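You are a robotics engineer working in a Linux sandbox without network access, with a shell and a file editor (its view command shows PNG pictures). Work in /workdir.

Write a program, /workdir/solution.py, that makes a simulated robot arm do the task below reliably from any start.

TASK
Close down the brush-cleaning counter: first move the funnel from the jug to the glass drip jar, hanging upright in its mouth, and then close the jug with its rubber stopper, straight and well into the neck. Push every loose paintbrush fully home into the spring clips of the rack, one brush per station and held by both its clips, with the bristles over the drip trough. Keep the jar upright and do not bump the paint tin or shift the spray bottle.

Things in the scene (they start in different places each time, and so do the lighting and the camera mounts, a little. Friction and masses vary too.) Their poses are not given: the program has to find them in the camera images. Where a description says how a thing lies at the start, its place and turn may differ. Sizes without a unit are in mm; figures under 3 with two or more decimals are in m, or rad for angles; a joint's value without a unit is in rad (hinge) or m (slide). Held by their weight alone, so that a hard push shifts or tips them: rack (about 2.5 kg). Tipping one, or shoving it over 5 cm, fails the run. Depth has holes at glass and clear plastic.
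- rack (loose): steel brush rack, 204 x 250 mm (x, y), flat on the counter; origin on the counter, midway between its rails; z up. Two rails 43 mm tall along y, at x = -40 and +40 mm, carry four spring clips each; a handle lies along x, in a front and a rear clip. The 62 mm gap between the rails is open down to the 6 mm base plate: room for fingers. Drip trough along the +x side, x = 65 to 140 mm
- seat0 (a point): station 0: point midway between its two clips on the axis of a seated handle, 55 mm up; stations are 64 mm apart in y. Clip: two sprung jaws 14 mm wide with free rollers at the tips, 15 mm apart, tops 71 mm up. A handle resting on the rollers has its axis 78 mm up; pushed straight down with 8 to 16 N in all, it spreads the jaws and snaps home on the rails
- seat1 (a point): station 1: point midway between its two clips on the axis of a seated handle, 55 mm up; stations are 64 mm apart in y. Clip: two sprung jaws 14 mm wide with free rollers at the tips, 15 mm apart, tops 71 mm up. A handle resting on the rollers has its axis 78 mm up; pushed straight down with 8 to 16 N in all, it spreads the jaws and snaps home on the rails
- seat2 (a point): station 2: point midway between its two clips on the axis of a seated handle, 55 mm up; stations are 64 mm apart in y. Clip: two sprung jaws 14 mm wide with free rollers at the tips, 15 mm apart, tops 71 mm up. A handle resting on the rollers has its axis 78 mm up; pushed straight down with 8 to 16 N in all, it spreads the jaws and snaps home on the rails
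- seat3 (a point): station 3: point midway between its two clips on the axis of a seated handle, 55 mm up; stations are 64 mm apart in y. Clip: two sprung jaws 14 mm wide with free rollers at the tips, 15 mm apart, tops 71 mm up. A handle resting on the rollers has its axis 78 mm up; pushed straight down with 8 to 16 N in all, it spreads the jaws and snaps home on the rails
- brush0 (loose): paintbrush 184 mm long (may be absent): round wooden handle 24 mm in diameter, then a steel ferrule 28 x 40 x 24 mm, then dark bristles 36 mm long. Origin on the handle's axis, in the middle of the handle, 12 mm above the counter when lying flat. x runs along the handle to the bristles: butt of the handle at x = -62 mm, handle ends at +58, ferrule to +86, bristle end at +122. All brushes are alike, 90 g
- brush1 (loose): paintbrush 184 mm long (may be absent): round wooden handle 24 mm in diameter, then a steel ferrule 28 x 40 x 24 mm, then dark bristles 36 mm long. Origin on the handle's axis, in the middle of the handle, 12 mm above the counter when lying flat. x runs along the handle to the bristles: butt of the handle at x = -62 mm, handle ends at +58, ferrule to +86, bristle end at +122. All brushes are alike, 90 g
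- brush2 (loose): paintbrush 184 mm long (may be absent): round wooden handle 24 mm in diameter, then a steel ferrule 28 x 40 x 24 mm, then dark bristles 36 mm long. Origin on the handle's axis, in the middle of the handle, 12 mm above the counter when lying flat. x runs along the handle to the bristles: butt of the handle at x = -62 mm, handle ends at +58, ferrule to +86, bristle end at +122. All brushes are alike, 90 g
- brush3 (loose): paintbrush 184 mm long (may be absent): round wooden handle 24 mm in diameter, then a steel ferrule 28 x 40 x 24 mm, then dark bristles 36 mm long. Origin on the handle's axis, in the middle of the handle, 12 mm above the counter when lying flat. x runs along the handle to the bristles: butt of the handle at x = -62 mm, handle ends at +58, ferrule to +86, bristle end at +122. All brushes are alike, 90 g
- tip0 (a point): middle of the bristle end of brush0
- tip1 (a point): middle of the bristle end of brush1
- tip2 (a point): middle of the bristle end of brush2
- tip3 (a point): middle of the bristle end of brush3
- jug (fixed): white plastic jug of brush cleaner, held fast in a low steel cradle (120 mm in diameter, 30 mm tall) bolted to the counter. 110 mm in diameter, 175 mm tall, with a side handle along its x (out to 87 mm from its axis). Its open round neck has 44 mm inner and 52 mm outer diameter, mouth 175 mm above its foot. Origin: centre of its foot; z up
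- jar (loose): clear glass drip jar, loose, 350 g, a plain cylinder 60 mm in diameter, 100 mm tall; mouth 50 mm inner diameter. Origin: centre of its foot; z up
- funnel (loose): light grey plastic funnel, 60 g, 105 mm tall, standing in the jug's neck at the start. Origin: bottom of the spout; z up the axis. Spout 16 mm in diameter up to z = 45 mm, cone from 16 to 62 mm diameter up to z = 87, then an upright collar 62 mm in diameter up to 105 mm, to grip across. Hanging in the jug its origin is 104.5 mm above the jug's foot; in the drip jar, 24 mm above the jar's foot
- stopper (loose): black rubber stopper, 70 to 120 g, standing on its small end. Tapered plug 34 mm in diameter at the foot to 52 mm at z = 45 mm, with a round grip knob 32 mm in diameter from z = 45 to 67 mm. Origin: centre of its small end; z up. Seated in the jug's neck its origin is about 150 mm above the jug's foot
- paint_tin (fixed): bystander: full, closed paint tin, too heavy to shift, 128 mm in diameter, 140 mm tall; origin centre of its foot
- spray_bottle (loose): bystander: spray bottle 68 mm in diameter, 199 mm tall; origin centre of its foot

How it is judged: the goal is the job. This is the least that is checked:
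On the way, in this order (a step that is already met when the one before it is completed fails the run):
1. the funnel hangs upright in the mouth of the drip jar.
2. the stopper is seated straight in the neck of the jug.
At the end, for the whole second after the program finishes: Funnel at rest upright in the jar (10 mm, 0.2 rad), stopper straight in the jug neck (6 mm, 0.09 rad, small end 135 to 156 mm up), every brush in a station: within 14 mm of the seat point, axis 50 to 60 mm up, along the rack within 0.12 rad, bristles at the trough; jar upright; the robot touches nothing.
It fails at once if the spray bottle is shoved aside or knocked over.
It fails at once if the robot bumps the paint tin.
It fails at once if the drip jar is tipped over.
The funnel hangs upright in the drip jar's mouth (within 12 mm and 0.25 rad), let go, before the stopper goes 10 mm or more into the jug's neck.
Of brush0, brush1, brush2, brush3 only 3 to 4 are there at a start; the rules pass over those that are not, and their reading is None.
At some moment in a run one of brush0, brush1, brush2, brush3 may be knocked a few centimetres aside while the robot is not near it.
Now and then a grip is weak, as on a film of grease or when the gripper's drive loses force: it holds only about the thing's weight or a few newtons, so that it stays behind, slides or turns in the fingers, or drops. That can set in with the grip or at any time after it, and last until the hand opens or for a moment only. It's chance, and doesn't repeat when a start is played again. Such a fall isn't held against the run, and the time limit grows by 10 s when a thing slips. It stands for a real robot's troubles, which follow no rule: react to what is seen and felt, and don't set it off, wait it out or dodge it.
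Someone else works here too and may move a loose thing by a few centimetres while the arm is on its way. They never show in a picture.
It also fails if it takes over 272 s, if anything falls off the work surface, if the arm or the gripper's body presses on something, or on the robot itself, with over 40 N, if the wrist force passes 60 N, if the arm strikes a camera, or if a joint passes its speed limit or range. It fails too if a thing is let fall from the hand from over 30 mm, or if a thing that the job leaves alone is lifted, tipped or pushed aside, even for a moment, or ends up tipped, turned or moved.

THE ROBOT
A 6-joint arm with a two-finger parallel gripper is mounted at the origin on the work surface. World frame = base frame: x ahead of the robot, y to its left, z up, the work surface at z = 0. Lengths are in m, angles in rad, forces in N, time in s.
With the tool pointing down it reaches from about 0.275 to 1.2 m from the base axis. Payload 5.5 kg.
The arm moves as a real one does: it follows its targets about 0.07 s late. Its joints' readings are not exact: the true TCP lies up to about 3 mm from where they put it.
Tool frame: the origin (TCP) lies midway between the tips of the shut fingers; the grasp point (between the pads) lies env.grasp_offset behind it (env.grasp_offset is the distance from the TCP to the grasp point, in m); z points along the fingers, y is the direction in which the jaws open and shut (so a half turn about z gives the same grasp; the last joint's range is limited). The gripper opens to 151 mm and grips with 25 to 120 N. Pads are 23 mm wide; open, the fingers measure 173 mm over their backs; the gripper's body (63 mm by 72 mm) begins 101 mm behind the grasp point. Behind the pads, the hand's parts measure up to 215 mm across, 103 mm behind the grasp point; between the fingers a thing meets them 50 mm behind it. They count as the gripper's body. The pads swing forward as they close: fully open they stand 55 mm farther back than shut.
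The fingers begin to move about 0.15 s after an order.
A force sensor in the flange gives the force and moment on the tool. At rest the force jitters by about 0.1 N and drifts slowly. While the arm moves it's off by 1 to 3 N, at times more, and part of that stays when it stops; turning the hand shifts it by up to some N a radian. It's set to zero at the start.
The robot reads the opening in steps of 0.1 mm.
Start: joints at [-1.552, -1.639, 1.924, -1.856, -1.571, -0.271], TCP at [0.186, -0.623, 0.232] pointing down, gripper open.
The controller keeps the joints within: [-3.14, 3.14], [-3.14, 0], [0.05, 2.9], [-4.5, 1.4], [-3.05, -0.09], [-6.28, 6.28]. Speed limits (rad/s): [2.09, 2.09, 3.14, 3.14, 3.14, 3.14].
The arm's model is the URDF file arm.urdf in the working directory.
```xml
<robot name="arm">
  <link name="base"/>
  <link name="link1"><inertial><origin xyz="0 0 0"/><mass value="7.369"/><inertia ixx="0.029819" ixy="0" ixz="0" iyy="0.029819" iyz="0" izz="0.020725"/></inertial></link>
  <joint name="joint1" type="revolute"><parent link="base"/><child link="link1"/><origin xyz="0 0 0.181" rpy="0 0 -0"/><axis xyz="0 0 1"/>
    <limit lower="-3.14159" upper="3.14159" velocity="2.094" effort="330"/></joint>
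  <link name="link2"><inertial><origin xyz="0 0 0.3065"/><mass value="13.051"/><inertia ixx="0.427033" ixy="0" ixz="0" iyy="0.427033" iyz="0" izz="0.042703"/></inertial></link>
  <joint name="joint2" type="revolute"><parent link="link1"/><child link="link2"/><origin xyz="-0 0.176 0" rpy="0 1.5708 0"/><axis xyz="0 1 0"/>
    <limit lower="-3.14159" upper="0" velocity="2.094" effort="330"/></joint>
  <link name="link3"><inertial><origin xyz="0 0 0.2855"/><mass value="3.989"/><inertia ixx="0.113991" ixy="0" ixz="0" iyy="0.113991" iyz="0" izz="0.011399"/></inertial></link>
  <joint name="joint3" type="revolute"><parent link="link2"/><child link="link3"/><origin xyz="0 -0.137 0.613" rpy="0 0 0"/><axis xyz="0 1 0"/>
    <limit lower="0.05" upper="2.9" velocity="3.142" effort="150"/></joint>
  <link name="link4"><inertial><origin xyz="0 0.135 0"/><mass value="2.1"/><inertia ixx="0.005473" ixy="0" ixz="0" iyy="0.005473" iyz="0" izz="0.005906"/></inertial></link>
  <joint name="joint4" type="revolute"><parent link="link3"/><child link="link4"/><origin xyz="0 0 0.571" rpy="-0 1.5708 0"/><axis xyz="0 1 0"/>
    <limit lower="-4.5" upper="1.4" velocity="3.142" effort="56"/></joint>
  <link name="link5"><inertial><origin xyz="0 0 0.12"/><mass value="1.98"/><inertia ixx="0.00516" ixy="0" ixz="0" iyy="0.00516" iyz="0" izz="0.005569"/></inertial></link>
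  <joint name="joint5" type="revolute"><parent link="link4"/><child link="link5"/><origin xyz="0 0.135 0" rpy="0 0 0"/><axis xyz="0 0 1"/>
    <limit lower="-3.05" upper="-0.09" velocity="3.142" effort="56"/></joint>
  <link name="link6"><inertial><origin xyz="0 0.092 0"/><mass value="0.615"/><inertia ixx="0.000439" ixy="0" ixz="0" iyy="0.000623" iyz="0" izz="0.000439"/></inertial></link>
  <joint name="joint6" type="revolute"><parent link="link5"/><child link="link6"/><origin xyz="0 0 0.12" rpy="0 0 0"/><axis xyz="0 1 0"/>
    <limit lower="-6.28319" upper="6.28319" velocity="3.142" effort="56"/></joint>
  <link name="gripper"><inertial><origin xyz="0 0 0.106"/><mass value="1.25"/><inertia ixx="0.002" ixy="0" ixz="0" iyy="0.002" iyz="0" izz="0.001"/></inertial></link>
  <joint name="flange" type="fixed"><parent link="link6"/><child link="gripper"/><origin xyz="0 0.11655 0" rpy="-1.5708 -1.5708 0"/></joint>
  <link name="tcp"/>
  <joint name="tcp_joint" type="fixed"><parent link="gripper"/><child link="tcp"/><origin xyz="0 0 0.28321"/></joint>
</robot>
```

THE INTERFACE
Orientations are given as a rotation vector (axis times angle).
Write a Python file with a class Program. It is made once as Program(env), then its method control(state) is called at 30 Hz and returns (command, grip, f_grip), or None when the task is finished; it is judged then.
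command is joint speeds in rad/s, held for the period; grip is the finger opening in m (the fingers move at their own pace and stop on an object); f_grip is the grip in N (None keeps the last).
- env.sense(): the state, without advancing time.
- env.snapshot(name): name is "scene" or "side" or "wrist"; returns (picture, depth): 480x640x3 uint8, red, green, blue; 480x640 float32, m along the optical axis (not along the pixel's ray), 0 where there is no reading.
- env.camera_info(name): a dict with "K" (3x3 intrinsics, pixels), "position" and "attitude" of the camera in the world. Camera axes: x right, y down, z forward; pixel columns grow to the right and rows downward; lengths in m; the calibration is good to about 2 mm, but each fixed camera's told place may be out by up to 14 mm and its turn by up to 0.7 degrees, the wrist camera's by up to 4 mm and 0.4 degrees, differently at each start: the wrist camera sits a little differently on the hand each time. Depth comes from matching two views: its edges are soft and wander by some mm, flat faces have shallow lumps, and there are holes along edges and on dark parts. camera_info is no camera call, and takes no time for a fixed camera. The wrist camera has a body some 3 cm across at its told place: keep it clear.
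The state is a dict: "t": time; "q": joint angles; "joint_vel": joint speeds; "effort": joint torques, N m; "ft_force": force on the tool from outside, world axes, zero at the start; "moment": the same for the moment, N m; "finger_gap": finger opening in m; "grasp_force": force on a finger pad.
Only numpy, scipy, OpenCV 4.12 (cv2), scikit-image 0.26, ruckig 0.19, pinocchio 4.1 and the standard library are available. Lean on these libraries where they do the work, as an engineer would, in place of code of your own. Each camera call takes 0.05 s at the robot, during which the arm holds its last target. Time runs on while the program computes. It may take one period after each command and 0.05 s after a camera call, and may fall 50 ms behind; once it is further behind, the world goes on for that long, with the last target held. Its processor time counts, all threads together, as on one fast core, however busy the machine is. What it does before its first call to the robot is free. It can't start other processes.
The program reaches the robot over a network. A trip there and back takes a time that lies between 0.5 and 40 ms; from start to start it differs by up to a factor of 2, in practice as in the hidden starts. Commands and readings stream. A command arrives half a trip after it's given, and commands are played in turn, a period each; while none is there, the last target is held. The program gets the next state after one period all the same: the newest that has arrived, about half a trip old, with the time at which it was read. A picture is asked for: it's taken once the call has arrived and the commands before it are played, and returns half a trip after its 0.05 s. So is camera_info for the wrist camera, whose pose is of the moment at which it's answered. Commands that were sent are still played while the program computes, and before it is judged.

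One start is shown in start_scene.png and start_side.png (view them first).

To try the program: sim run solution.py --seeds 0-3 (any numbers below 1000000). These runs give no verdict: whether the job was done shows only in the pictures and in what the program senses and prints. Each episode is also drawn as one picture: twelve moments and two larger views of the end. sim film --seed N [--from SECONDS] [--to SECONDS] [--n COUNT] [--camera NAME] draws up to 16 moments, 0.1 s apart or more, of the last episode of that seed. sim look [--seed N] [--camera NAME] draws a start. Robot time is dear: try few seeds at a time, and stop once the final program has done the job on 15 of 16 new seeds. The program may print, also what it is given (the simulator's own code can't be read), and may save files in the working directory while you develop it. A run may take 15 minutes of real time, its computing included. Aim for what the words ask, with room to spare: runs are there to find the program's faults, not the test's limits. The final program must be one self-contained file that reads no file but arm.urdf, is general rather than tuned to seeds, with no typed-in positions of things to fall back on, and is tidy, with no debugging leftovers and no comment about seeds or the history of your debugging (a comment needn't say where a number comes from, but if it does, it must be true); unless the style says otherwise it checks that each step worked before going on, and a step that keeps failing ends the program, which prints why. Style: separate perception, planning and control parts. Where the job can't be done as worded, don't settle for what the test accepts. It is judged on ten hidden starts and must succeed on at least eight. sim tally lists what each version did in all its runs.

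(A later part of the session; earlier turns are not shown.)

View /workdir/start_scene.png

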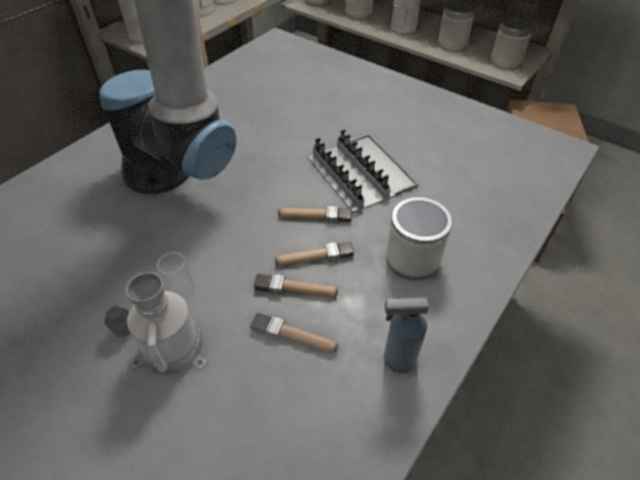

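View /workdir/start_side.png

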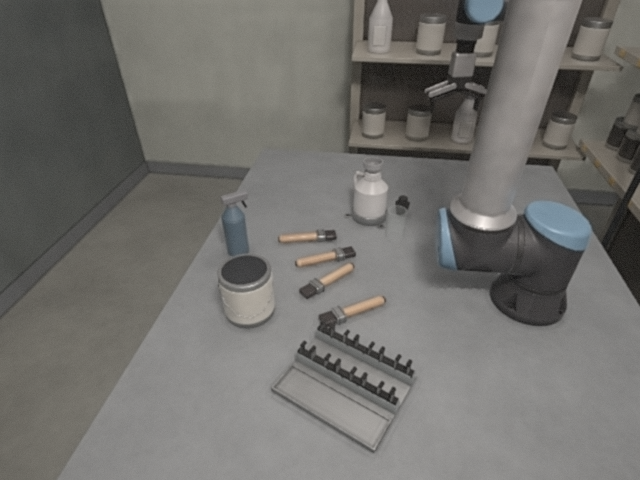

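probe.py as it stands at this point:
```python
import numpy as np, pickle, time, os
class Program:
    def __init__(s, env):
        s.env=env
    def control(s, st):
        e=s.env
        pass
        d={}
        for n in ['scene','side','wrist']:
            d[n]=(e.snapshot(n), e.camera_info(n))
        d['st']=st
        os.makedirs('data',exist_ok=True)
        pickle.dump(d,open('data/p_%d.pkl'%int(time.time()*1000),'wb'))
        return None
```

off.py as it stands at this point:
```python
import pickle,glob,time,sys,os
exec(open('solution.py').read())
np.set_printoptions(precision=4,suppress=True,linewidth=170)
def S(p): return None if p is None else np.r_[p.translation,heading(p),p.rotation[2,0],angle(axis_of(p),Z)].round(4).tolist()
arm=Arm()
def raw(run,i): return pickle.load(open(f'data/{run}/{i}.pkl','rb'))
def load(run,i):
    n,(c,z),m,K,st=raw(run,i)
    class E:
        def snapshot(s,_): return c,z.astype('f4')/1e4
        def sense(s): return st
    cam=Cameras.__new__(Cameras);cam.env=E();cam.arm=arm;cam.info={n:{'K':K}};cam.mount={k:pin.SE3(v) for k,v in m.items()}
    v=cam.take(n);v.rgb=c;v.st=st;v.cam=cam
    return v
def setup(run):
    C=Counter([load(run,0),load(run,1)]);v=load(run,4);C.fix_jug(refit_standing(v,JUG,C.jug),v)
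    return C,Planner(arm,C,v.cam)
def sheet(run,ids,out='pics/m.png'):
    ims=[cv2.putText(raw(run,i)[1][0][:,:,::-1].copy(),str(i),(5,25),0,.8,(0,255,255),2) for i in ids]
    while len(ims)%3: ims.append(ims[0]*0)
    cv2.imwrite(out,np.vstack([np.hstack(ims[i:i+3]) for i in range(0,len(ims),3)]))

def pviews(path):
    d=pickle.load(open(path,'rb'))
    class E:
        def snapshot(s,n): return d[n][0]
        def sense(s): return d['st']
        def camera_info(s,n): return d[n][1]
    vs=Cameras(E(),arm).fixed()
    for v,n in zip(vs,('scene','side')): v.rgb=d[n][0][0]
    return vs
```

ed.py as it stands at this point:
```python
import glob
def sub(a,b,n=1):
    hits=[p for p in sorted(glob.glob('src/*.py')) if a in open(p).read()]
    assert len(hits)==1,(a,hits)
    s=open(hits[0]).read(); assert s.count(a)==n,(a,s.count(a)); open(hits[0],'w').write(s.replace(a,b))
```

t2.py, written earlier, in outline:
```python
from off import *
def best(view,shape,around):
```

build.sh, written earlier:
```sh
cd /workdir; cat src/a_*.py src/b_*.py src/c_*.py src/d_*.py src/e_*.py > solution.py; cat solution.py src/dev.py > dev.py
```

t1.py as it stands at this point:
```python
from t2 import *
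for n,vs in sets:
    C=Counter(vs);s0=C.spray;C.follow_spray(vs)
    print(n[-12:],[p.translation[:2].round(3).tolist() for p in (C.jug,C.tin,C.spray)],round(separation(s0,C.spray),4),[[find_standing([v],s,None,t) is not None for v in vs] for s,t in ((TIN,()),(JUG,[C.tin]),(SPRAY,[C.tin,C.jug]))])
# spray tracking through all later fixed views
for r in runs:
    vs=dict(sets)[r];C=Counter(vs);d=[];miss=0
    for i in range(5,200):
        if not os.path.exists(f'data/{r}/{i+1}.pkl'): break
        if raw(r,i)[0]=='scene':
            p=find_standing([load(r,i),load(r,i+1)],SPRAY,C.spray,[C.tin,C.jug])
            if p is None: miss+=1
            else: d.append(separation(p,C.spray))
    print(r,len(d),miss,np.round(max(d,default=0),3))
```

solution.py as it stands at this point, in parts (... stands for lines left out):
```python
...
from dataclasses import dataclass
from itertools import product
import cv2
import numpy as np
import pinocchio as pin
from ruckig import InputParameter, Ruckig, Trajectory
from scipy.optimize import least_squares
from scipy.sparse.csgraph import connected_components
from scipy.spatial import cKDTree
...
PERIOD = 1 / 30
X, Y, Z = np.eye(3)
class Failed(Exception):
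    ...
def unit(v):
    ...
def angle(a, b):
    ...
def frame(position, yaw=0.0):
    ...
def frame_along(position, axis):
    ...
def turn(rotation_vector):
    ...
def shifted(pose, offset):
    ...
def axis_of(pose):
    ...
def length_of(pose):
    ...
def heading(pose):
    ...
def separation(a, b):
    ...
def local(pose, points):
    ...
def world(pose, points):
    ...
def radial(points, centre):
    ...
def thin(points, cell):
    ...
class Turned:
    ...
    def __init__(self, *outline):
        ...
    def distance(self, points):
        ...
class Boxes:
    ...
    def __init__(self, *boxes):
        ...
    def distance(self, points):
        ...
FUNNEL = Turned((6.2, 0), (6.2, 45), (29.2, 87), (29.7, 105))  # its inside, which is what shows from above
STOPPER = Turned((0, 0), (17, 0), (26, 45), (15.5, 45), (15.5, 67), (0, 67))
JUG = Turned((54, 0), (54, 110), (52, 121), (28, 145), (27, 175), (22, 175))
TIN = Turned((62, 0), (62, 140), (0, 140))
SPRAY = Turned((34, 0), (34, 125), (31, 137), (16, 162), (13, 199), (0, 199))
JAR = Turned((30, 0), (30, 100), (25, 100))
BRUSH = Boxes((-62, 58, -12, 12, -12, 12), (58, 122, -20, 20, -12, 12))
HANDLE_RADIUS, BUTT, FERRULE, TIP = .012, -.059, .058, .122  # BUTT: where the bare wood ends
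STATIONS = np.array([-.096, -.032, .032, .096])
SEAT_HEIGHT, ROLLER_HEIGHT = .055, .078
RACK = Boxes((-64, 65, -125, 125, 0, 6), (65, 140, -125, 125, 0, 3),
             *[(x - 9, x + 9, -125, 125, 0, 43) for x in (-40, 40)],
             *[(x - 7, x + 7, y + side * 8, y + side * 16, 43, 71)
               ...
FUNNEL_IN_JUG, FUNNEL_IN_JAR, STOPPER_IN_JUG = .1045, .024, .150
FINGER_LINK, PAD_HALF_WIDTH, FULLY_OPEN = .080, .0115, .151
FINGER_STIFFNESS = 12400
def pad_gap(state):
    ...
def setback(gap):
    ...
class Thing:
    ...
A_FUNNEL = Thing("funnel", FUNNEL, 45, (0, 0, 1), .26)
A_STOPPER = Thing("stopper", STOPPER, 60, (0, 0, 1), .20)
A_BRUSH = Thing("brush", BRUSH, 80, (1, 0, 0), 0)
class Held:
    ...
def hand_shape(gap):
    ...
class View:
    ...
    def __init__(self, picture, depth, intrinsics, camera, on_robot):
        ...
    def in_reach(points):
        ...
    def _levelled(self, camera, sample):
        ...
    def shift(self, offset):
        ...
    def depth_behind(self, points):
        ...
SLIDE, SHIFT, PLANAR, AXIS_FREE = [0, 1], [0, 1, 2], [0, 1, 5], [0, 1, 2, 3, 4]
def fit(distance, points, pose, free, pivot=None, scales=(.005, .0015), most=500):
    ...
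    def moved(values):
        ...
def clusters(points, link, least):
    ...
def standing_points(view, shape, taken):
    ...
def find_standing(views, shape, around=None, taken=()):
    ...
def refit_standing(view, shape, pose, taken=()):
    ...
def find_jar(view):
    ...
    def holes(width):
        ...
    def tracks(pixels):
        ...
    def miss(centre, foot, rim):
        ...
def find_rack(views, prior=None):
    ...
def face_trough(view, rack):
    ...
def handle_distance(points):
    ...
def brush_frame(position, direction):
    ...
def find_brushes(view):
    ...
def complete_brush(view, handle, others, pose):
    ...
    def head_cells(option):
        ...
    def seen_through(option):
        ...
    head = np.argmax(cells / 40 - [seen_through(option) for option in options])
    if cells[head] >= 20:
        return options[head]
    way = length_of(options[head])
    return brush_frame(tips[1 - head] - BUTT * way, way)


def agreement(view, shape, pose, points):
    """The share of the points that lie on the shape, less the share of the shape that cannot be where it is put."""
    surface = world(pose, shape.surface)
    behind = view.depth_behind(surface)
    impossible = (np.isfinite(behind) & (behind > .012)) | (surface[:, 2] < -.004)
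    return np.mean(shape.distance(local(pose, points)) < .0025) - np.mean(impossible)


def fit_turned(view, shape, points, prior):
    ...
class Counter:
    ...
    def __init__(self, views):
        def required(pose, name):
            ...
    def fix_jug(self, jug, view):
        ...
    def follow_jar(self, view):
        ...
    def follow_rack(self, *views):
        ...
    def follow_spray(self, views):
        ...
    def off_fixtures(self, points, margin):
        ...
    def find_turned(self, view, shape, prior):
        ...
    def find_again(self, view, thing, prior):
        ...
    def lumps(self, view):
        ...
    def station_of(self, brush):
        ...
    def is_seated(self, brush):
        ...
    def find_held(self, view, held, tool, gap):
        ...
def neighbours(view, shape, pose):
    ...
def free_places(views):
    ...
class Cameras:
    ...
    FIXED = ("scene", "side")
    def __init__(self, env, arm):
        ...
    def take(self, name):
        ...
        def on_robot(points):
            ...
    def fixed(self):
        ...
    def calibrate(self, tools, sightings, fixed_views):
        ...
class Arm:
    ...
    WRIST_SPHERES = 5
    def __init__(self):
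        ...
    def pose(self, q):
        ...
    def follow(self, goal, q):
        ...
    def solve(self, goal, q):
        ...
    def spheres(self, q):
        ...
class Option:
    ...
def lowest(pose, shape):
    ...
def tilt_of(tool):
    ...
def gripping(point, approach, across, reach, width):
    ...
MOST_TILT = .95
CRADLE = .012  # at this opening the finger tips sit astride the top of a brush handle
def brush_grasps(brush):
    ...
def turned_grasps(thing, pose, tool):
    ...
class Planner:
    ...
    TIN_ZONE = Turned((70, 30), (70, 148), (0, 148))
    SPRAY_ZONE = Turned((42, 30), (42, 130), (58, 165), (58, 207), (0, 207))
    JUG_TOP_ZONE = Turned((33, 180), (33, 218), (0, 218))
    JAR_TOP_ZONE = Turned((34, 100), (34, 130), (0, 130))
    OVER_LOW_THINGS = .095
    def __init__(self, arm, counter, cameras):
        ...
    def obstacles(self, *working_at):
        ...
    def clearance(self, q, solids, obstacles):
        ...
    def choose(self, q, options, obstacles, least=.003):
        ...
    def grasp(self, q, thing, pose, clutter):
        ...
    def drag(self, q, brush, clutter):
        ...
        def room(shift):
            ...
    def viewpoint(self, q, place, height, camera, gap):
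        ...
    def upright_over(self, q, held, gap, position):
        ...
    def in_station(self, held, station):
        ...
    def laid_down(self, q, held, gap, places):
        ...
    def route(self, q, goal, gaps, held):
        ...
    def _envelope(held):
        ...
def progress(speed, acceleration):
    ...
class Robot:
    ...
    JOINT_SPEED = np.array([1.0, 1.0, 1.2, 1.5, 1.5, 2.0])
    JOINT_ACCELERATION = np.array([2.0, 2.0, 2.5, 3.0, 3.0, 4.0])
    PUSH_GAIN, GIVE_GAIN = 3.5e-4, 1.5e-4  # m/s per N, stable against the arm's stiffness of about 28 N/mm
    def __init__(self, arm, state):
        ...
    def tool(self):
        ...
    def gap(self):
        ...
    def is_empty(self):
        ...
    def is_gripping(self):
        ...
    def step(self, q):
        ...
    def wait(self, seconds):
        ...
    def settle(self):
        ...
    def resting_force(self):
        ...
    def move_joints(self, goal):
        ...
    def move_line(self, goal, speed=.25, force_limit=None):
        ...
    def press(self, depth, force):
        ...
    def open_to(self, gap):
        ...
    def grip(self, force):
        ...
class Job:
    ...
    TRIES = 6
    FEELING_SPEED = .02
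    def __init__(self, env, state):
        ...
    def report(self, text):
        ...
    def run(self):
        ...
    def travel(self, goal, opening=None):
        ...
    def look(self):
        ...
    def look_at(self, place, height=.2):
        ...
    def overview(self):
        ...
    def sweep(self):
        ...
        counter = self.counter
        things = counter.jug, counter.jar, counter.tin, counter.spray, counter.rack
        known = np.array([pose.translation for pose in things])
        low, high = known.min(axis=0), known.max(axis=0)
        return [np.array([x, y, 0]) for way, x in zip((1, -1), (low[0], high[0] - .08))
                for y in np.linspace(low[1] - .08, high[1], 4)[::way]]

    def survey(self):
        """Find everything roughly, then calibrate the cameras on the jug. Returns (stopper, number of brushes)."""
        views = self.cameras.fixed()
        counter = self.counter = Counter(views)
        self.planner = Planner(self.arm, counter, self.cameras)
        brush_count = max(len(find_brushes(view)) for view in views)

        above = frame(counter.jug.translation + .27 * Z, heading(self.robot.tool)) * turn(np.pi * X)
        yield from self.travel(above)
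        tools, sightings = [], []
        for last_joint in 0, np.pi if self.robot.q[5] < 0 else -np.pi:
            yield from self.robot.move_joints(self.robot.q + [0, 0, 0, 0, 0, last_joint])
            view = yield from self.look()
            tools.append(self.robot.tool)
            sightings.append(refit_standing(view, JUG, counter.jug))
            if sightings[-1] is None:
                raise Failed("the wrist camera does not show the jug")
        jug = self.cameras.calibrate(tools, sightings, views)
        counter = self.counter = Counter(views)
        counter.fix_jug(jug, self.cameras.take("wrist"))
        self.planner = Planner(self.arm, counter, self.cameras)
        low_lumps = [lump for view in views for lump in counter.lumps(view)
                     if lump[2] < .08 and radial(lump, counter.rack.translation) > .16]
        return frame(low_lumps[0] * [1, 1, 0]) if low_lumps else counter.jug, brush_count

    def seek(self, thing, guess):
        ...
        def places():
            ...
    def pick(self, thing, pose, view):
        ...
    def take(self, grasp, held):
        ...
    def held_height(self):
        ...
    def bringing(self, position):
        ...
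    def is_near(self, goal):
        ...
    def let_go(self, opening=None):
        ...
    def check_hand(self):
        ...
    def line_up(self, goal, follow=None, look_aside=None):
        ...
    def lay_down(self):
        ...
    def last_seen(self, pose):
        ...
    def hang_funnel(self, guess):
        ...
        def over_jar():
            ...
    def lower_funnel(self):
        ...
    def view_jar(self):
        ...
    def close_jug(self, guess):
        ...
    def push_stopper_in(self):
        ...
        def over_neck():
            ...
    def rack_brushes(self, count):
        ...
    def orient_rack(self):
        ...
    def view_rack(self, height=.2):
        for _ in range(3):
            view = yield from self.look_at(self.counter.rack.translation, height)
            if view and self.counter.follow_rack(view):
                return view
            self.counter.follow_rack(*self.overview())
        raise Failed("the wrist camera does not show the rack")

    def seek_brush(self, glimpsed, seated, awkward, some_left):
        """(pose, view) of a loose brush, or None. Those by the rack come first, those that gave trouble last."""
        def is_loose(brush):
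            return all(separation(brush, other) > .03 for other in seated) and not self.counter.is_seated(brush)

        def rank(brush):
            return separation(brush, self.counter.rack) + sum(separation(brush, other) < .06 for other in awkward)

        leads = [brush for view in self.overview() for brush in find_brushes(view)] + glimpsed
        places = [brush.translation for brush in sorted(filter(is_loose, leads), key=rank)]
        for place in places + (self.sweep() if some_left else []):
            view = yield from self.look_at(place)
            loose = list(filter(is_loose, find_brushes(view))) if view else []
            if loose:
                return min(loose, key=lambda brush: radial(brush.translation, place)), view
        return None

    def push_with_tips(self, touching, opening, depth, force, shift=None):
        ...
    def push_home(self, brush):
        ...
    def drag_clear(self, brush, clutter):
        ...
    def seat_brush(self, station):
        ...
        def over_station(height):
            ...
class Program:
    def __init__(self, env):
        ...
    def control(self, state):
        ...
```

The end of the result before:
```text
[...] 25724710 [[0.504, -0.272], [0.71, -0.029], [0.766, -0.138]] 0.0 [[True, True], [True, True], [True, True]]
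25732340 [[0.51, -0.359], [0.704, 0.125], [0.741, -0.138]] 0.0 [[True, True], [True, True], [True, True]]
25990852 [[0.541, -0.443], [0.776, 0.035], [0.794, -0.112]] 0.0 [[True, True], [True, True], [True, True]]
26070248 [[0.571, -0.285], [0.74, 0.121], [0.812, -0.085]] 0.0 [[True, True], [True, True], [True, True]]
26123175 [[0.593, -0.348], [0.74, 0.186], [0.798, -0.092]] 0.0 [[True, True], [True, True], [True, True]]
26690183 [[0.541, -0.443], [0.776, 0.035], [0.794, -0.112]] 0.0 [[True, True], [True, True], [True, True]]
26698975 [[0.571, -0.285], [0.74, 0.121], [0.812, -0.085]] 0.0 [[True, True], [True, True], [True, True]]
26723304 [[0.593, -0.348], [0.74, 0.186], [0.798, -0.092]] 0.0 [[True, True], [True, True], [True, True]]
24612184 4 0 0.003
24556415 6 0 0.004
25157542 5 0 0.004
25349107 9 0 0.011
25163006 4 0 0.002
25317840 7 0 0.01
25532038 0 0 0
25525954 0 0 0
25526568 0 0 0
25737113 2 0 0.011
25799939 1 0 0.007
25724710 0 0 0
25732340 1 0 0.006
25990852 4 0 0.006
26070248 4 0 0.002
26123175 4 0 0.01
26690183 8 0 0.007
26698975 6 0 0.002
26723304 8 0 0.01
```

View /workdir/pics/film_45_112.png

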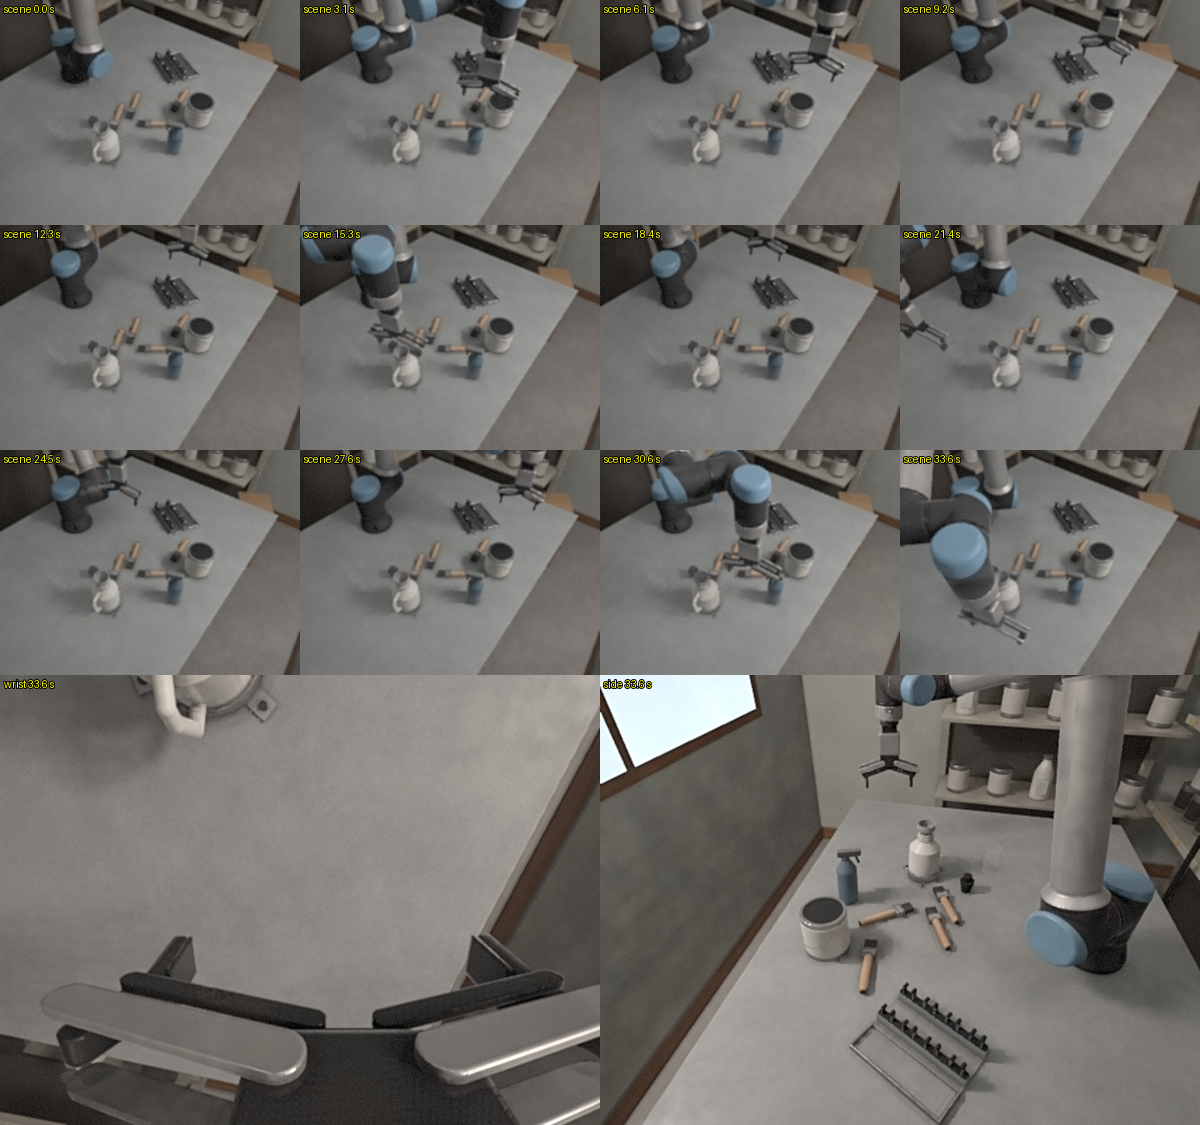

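```bash
cd /workdir && sim run probe.py --seeds 200-219 | tail -1; cat > t1.py <<'E'
from off import *
ims=[]
for p in sorted(glob.glob('data/p_*'))[-20:]:
    vs=pviews(p)
    try: C=Counter(vs)
    except Failed as e: print(p,e); continue
    v=vs[0];im=v.rgb[:,:,::-1].copy()
    def px(q):
        i=local(v.camera,q[None])[0];return tuple((v.intrinsics@(i/i[2]))[:2].astype(int).tolist())
    for n,col in (('jug',(0,0,255)),('tin',(0,200,0)),('spray',(0,255,255)),('jar',(255,0,255)),('rack',(255,255,0))):
        cv2.circle(im,px(getattr(C,n).translation+.06*Z),8,col,-1)
    bs=max((find_brushes(w) for w in vs),key=len)
    for b in bs: cv2.arrowedLine(im,px(b.act(-.06*X)),px(b.act(.12*X)),(255,0,0),2)
    ims.append(cv2.resize(im[60:440,50:560],(408,304)))
    print(len(bs),[find_standing([w],JUG,C.jug) is not None for w in vs],end='; ')
while len(ims)%5: ims.append(ims[0]*0)
cv2.imwrite('pics/m.png',np.vstack([np.hstack(ims[i:i+5]) for i in range(0,len(ims),5)]))
E
python3 t1.py
```

View /workdir/pics/m.png

```text
20 run
3 [True, True]; 4 [True, True]; 4 [True, True]; 3 [True, True]; 3 [True, True]; 4 [True, True]; 3 [True, True]; 4 [True, True]; 4 [True, True]; 4 [True, True]; 3 [True, True]; 3 [True, True]; 4 [True, True]; 3 [True, True]; 4 [True, True]; 3 [True, True]; 3 [True, True]; 3 [True, True]; 4 [True, True]; 4 [True, True];
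```

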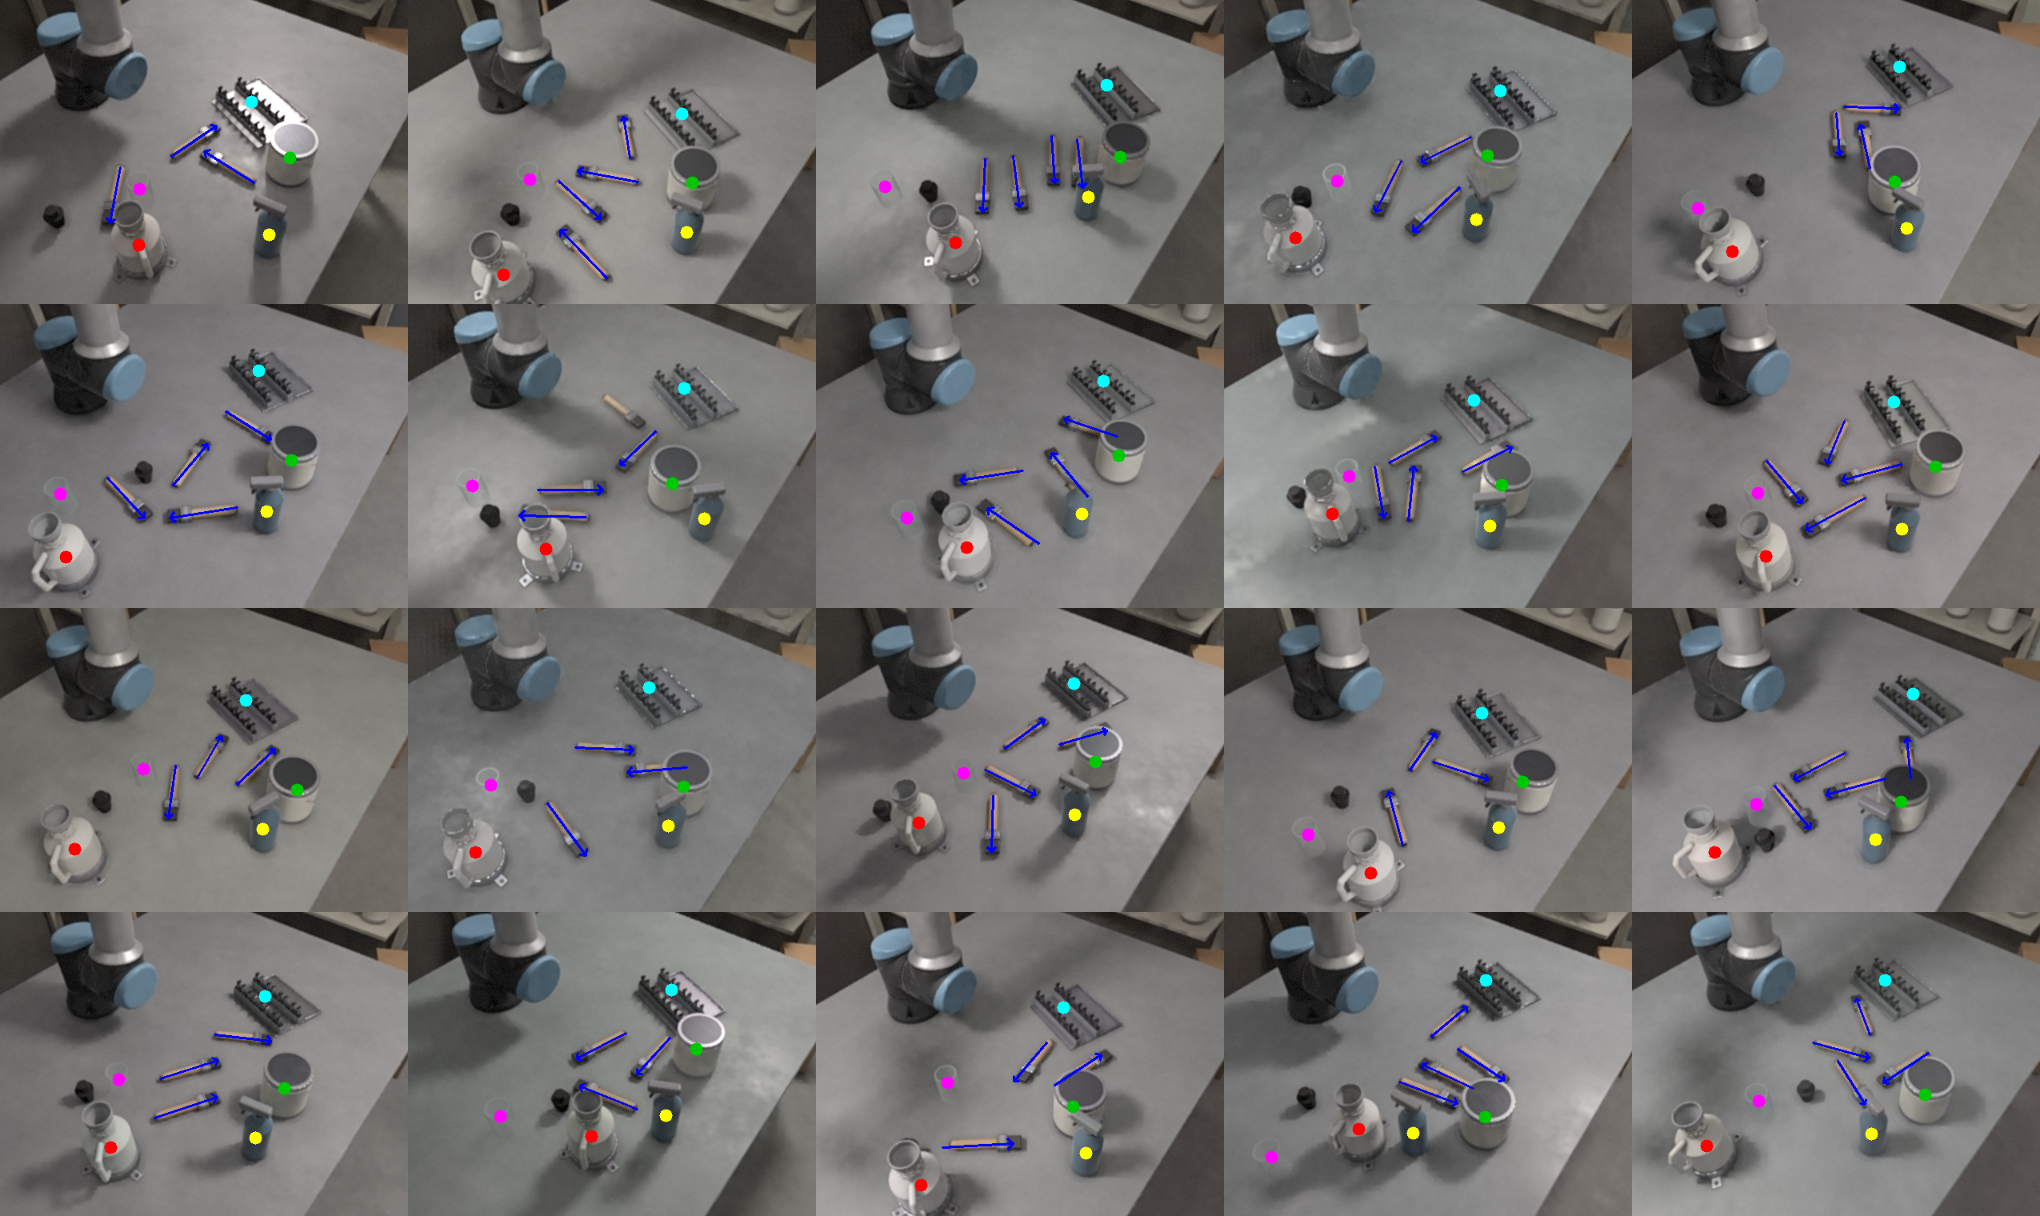

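```bash
cd /workdir && cat > e.py <<'E'
from ed import sub
sub('''        brush_count = max(len(find_brushes(view)) for view in views)
''','')
sub('''        return frame(low_lumps[0] * [1, 1, 0]) if low_lumps else counter.jug, brush_count
''','''        return frame(low_lumps[0] * [1, 1, 0]) if low_lumps else counter.jug, count_brushes(views)
''')
sub('''def agreement(view''','''def count_brushes(views):
    """How many different brushes the views show between them."""
    known = []
    for view in views:
        known += [brush for brush in find_brushes(view)
                  if all(BRUSH.distance(local(other, brush.translation[None]))[0] > .015 for other in known)]
    return len(known)


def agreement(view''')
E
python3 e.py; sh build.sh; awk 'length>120' solution.py; cat > t1.py <<'E'
from t2 import *
for n,vs in sets:
    C=Counter(vs)
    for v in vs: v.shift(C.jug.translation-find_standing([v],JUG,C.jug).translation)
    print(count_brushes(vs),[len(find_brushes(v)) for v in vs],end='; ')
E
python3 t1.py; grep -n "def survey" -A24 solution.py
```

```text
4 [4, 4]; 3 [3, 3]; 4 [4, 4]; 3 [3, 3]; 3 [3, 3]; 4 [4, 4]; 4 [4, 4]; 3 [3, 2]; 3 [3, 3]; 4 [4, 2]; 4 [3, 1]; 4 [3, 4]; 4 [4, 0]; 4 [4, 3]; 3 [3, 1]; 3 [2, 3]; 4 [4, 4]; 3 [3, 1]; 4 [4, 2]; 3 [3, 2]; 3 [3, 3]; 3 [2, 3]; 4 [4, 4]; 4 [3, 4]; 4 [4, 4]; 3 [3, 2]; 3 [3, 2]; 3 [3, 3]; 4 [4, 3]; 4 [4, 4]; 4 [4, 3]; 3 [3, 3]; 3 [3, 2]; 3 [3, 3]; 3 [3, 2]; 3 [3, 3]; 4 [4, 3]; 4 [4, 3]; 4 [4, 4]; 4 [4, 3]; 4 [4, 3]; 4 [4, 4]; 4 [4, 3]; 1206:    def survey(self):
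1207-        """Find everything roughly, then calibrate the cameras on the jug. Returns (stopper, number of brushes)."""
1208-        views = self.cameras.fixed()
1209-        counter = self.counter = Counter(views)
1210-        self.planner = Planner(self.arm, counter, self.cameras)
1211-
1212-        above = frame(counter.jug.translation + .27 * Z, heading(self.robot.tool)) * turn(np.pi * X)
1213-        yield from self.travel(above)
1214-        tools, sightings = [], []
1215-        for last_joint in 0, np.pi if self.robot.q[5] < 0 else -np.pi:
1216-            yield from self.robot.move_joints(self.robot.q + [0, 0, 0, 0, 0, last_joint])
1217-            view = yield from self.look()
1218-            tools.append(self.robot.tool)
1219-            sightings.append(refit_standing(view, JUG, counter.jug))
1220-            if sightings[-1] is None:
1221-                raise Failed("the wrist camera does not show the jug")
1222-        jug = self.cameras.calibrate(tools, sightings, views)
1223-        counter = self.counter = Counter(views)
1224-        counter.fix_jug(jug, self.cameras.take("wrist"))
1225-        self.planner = Planner(self.arm, counter, self.cameras)
1226-        low_lumps = [lump for view in views for lump in counter.lumps(view)
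1227-                     if lump[2] < .08 and radial(lump, counter.rack.translation) > .16]
1228-        return frame(low_lumps[0] * [1, 1, 0]) if low_lumps else counter.jug, count_brushes(views)
1229-
1230-    def seek(self, thing, guess):
```

```bash
cd /workdir && cat > t1.py <<'E'
from off import *
ims=[]
P=sorted(glob.glob('data/p_*'))[-20:]
for k in 8,10,13:
    v=pviews(P[k])[1];im=v.rgb[:,:,::-1].copy()
    i=local(v.camera,v.points[v.wood]);p=((i/i[:,2:])@v.intrinsics.T).round().astype(int)
    im2=im.copy();im2[p[:,1],p[:,0]]=(0,255,0)
    ims.append(np.vstack([cv2.resize(x[170:400,200:500],None,fx=2,fy=2) for x in (im,im2)]))
cv2.imwrite('pics/m.png',np.hstack(ims))
E
python3 t1.py
```

View /workdir/pics/m.png

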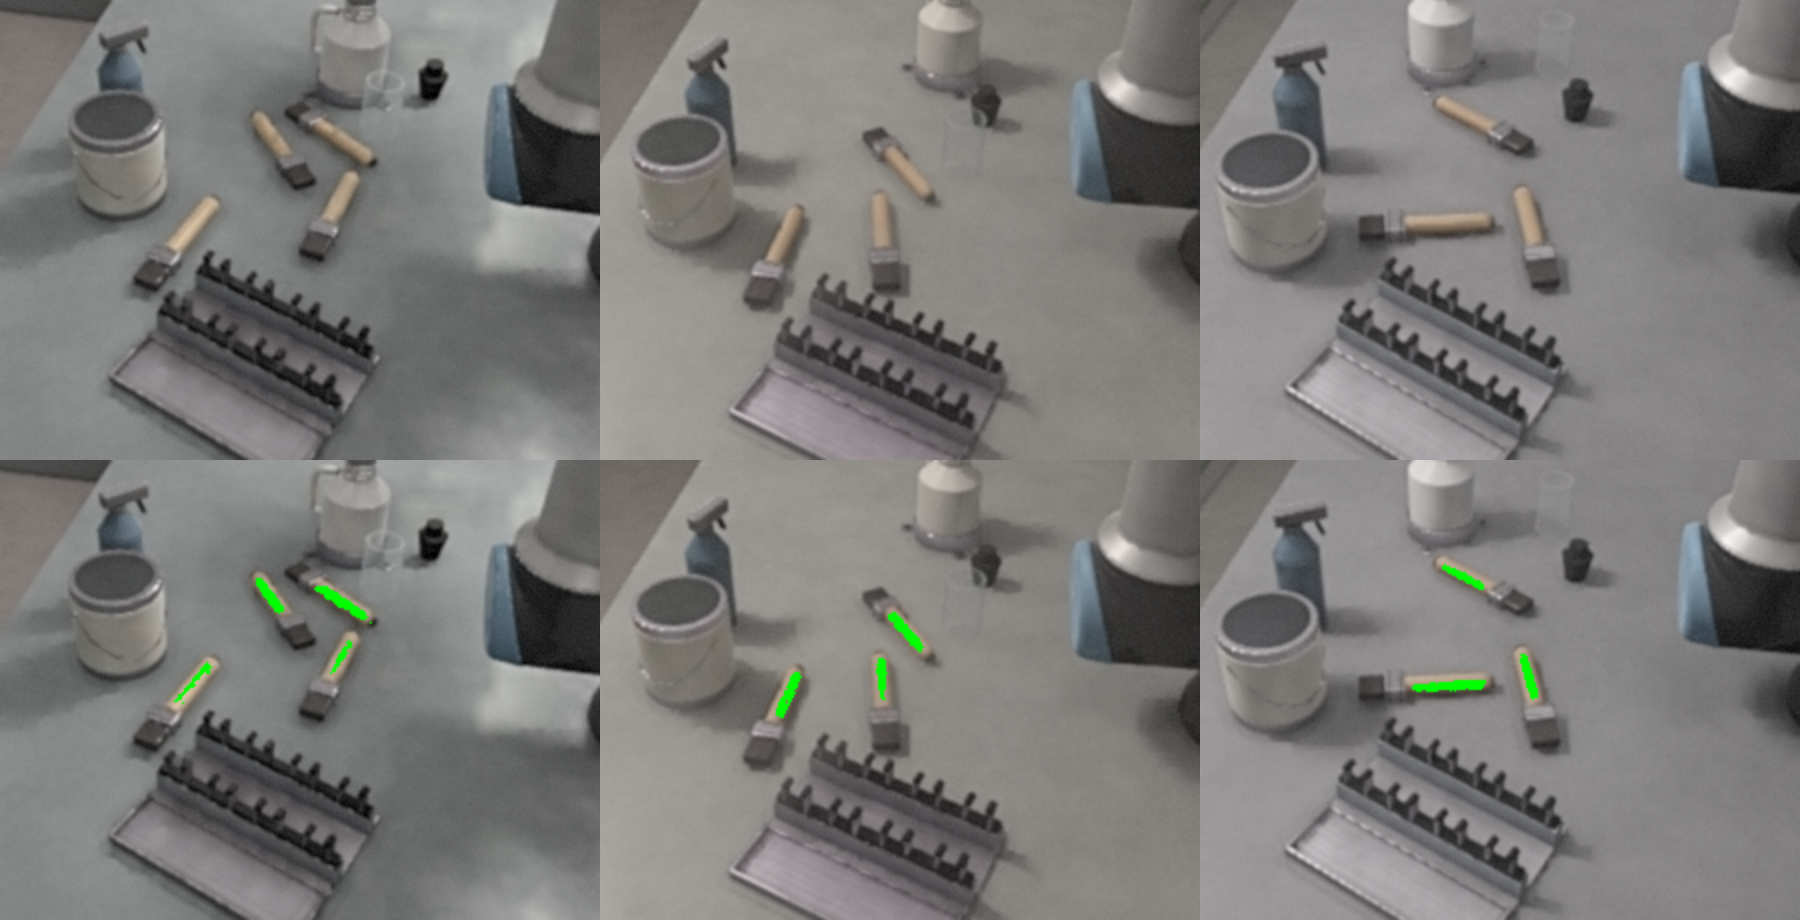

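```bash
cd /workdir && cat > e.py <<'E'
from ed import sub
sub('''def count_brushes(views):''','''def handle_patches(view):
    """The middles of the patches of wood in a view: leads to brushes that are too far off to be fitted."""
    return [group.mean(axis=0) for group in clusters(view.points[view.wood], .012, 25)]


def count_brushes(views):''')
s=open('src/e_job.py').read()
a=s.index('        def is_loose(brush):'); b=s.index('            if loose:')
s=s[:a]+'''        def is_loose(place):
            return all(BRUSH.distance(local(other, place[None]))[0] > .015 for other in seated)

        def rank(place):
            trouble = sum(radial(place, other.translation) < .06 for other in awkward)
            return radial(place, self.counter.rack.translation) + trouble

        leads = [patch for view in self.overview() for patch in handle_patches(view)]
        leads += [brush.translation for brush in glimpsed]
        for place in sorted(filter(is_loose, leads), key=rank) + (self.sweep() if some_left else []):
            view = yield from self.look_at(place)
            loose = [brush for brush in (find_brushes(view) if view else [])
                     if is_loose(brush.translation) and not self.counter.is_seated(brush)]
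'''+s[b:]
open('src/e_job.py','w').write(s)
E
python3 e.py; sh build.sh; awk 'length>120' solution.py; grep -n "def seek_brush" -A20 solution.py; cat > t1.py <<'E'
from t2 import *
for n,vs in sets:
    print(count_brushes(vs) if 0 else '',[len(handle_patches(v)) for v in vs],end=';')
print()
for r in runs:
    o=[]
    for i in range(5,200):
        if not os.path.exists(f'data/{r}/{i+1}.pkl'): break
        if raw(r,i)[0]=='scene':
            o.append([len(handle_patches(load(r,j))) for j in (i,i+1)])
    print(r,o)
E
python3 t1.py
```

```text
1508:    def seek_brush(self, glimpsed, seated, awkward, some_left):
1509-        """(pose, view) of a loose brush, or None. Those by the rack come first, those that gave trouble last."""
1510-        def is_loose(place):
1511-            return all(BRUSH.distance(local(other, place[None]))[0] > .015 for other in seated)
1512-
1513-        def rank(place):
1514-            trouble = sum(radial(place, other.translation) < .06 for other in awkward)
1515-            return radial(place, self.counter.rack.translation) + trouble
1516-
1517-        leads = [patch for view in self.overview() for patch in handle_patches(view)]
1518-        leads += [brush.translation for brush in glimpsed]
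1519-        for place in sorted(filter(is_loose, leads), key=rank) + (self.sweep() if some_left else []):
1520-            view = yield from self.look_at(place)
1521-            loose = [brush for brush in (find_brushes(view) if view else [])
1522-                     if is_loose(brush.translation) and not self.counter.is_seated(brush)]
1523-            if loose:
1524-                return min(loose, key=lambda brush: radial(brush.translation, place)), view
1525-        return None
1526-
1527-    def push_with_tips(self, touching, opening, depth, force, shift=None):
1528-        """Push down with the finger tips from a tool pose where they just touch, and drag sideways if asked."""
 [4, 4]; [3, 3]; [4, 4]; [3, 3]; [3, 3]; [4, 4]; [4, 4]; [3, 3]; [3, 3]; [4, 4]; [4, 2]; [4, 4]; [4, 4]; [4, 4]; [3, 3]; [3, 3]; [4, 4]; [3, 3]; [4, 4]; [3, 3]; [3, 3]; [3, 3]; [4, 4]; [4, 4]; [4, 4]; [3, 3]; [3, 3]; [3, 3]; [4, 4]; [4, 4]; [4, 4]; [3, 3]; [3, 3]; [3, 3]; [3, 3]; [3, 3]; [4, 4]; [4, 4]; [4, 4]; [4, 4]; [4, 4]; [4, 4]; [4, 4];
24612184 [[4, 3], [4, 4], [4, 4], [4, 4]]
24556415 [[3, 1], [3, 1], [2, 2], [1, 3], [1, 3], [1, 3]]
25157542 [[3, 1], [3, 2], [3, 2], [3, 2], [3, 3]]
25349107 [[2, 2], [2, 2], [2, 2], [2, 2], [3, 2], [3, 2], [3, 2], [3, 2], [3, 3]]
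25163006 [[4, 4], [4, 3], [4, 4], [4, 4]]
25317840 [[4, 3], [4, 4], [4, 4], [4, 3], [4, 3], [4, 3], [4, 3]]
25532038 []
25525954 []
25526568 []
25737113 [[3, 3], [3, 3]]
25799939 [[3, 3]]
25724710 []
25732340 [[4, 4]]
25990852 [[4, 3], [3, 2], [3, 2], [3, 2]]
26070248 [[4, 4], [4, 3], [4, 3], [4, 3]]
26123175 [[4, 2], [4, 3], [4, 3], [4, 4]]
26690183 [[4, 3], [4, 3], [2, 2], [4, 3], [4, 3], [4, 3], [4, 4], [3, 4]]
26698975 [[4, 4], [4, 3], [4, 3], [4, 3], [4, 4], [4, 4]]
26723304 [[4, 2], [4, 3], [1, 3], [4, 3], [3, 3], [4, 4], [4, 4], [4, 4]]
```

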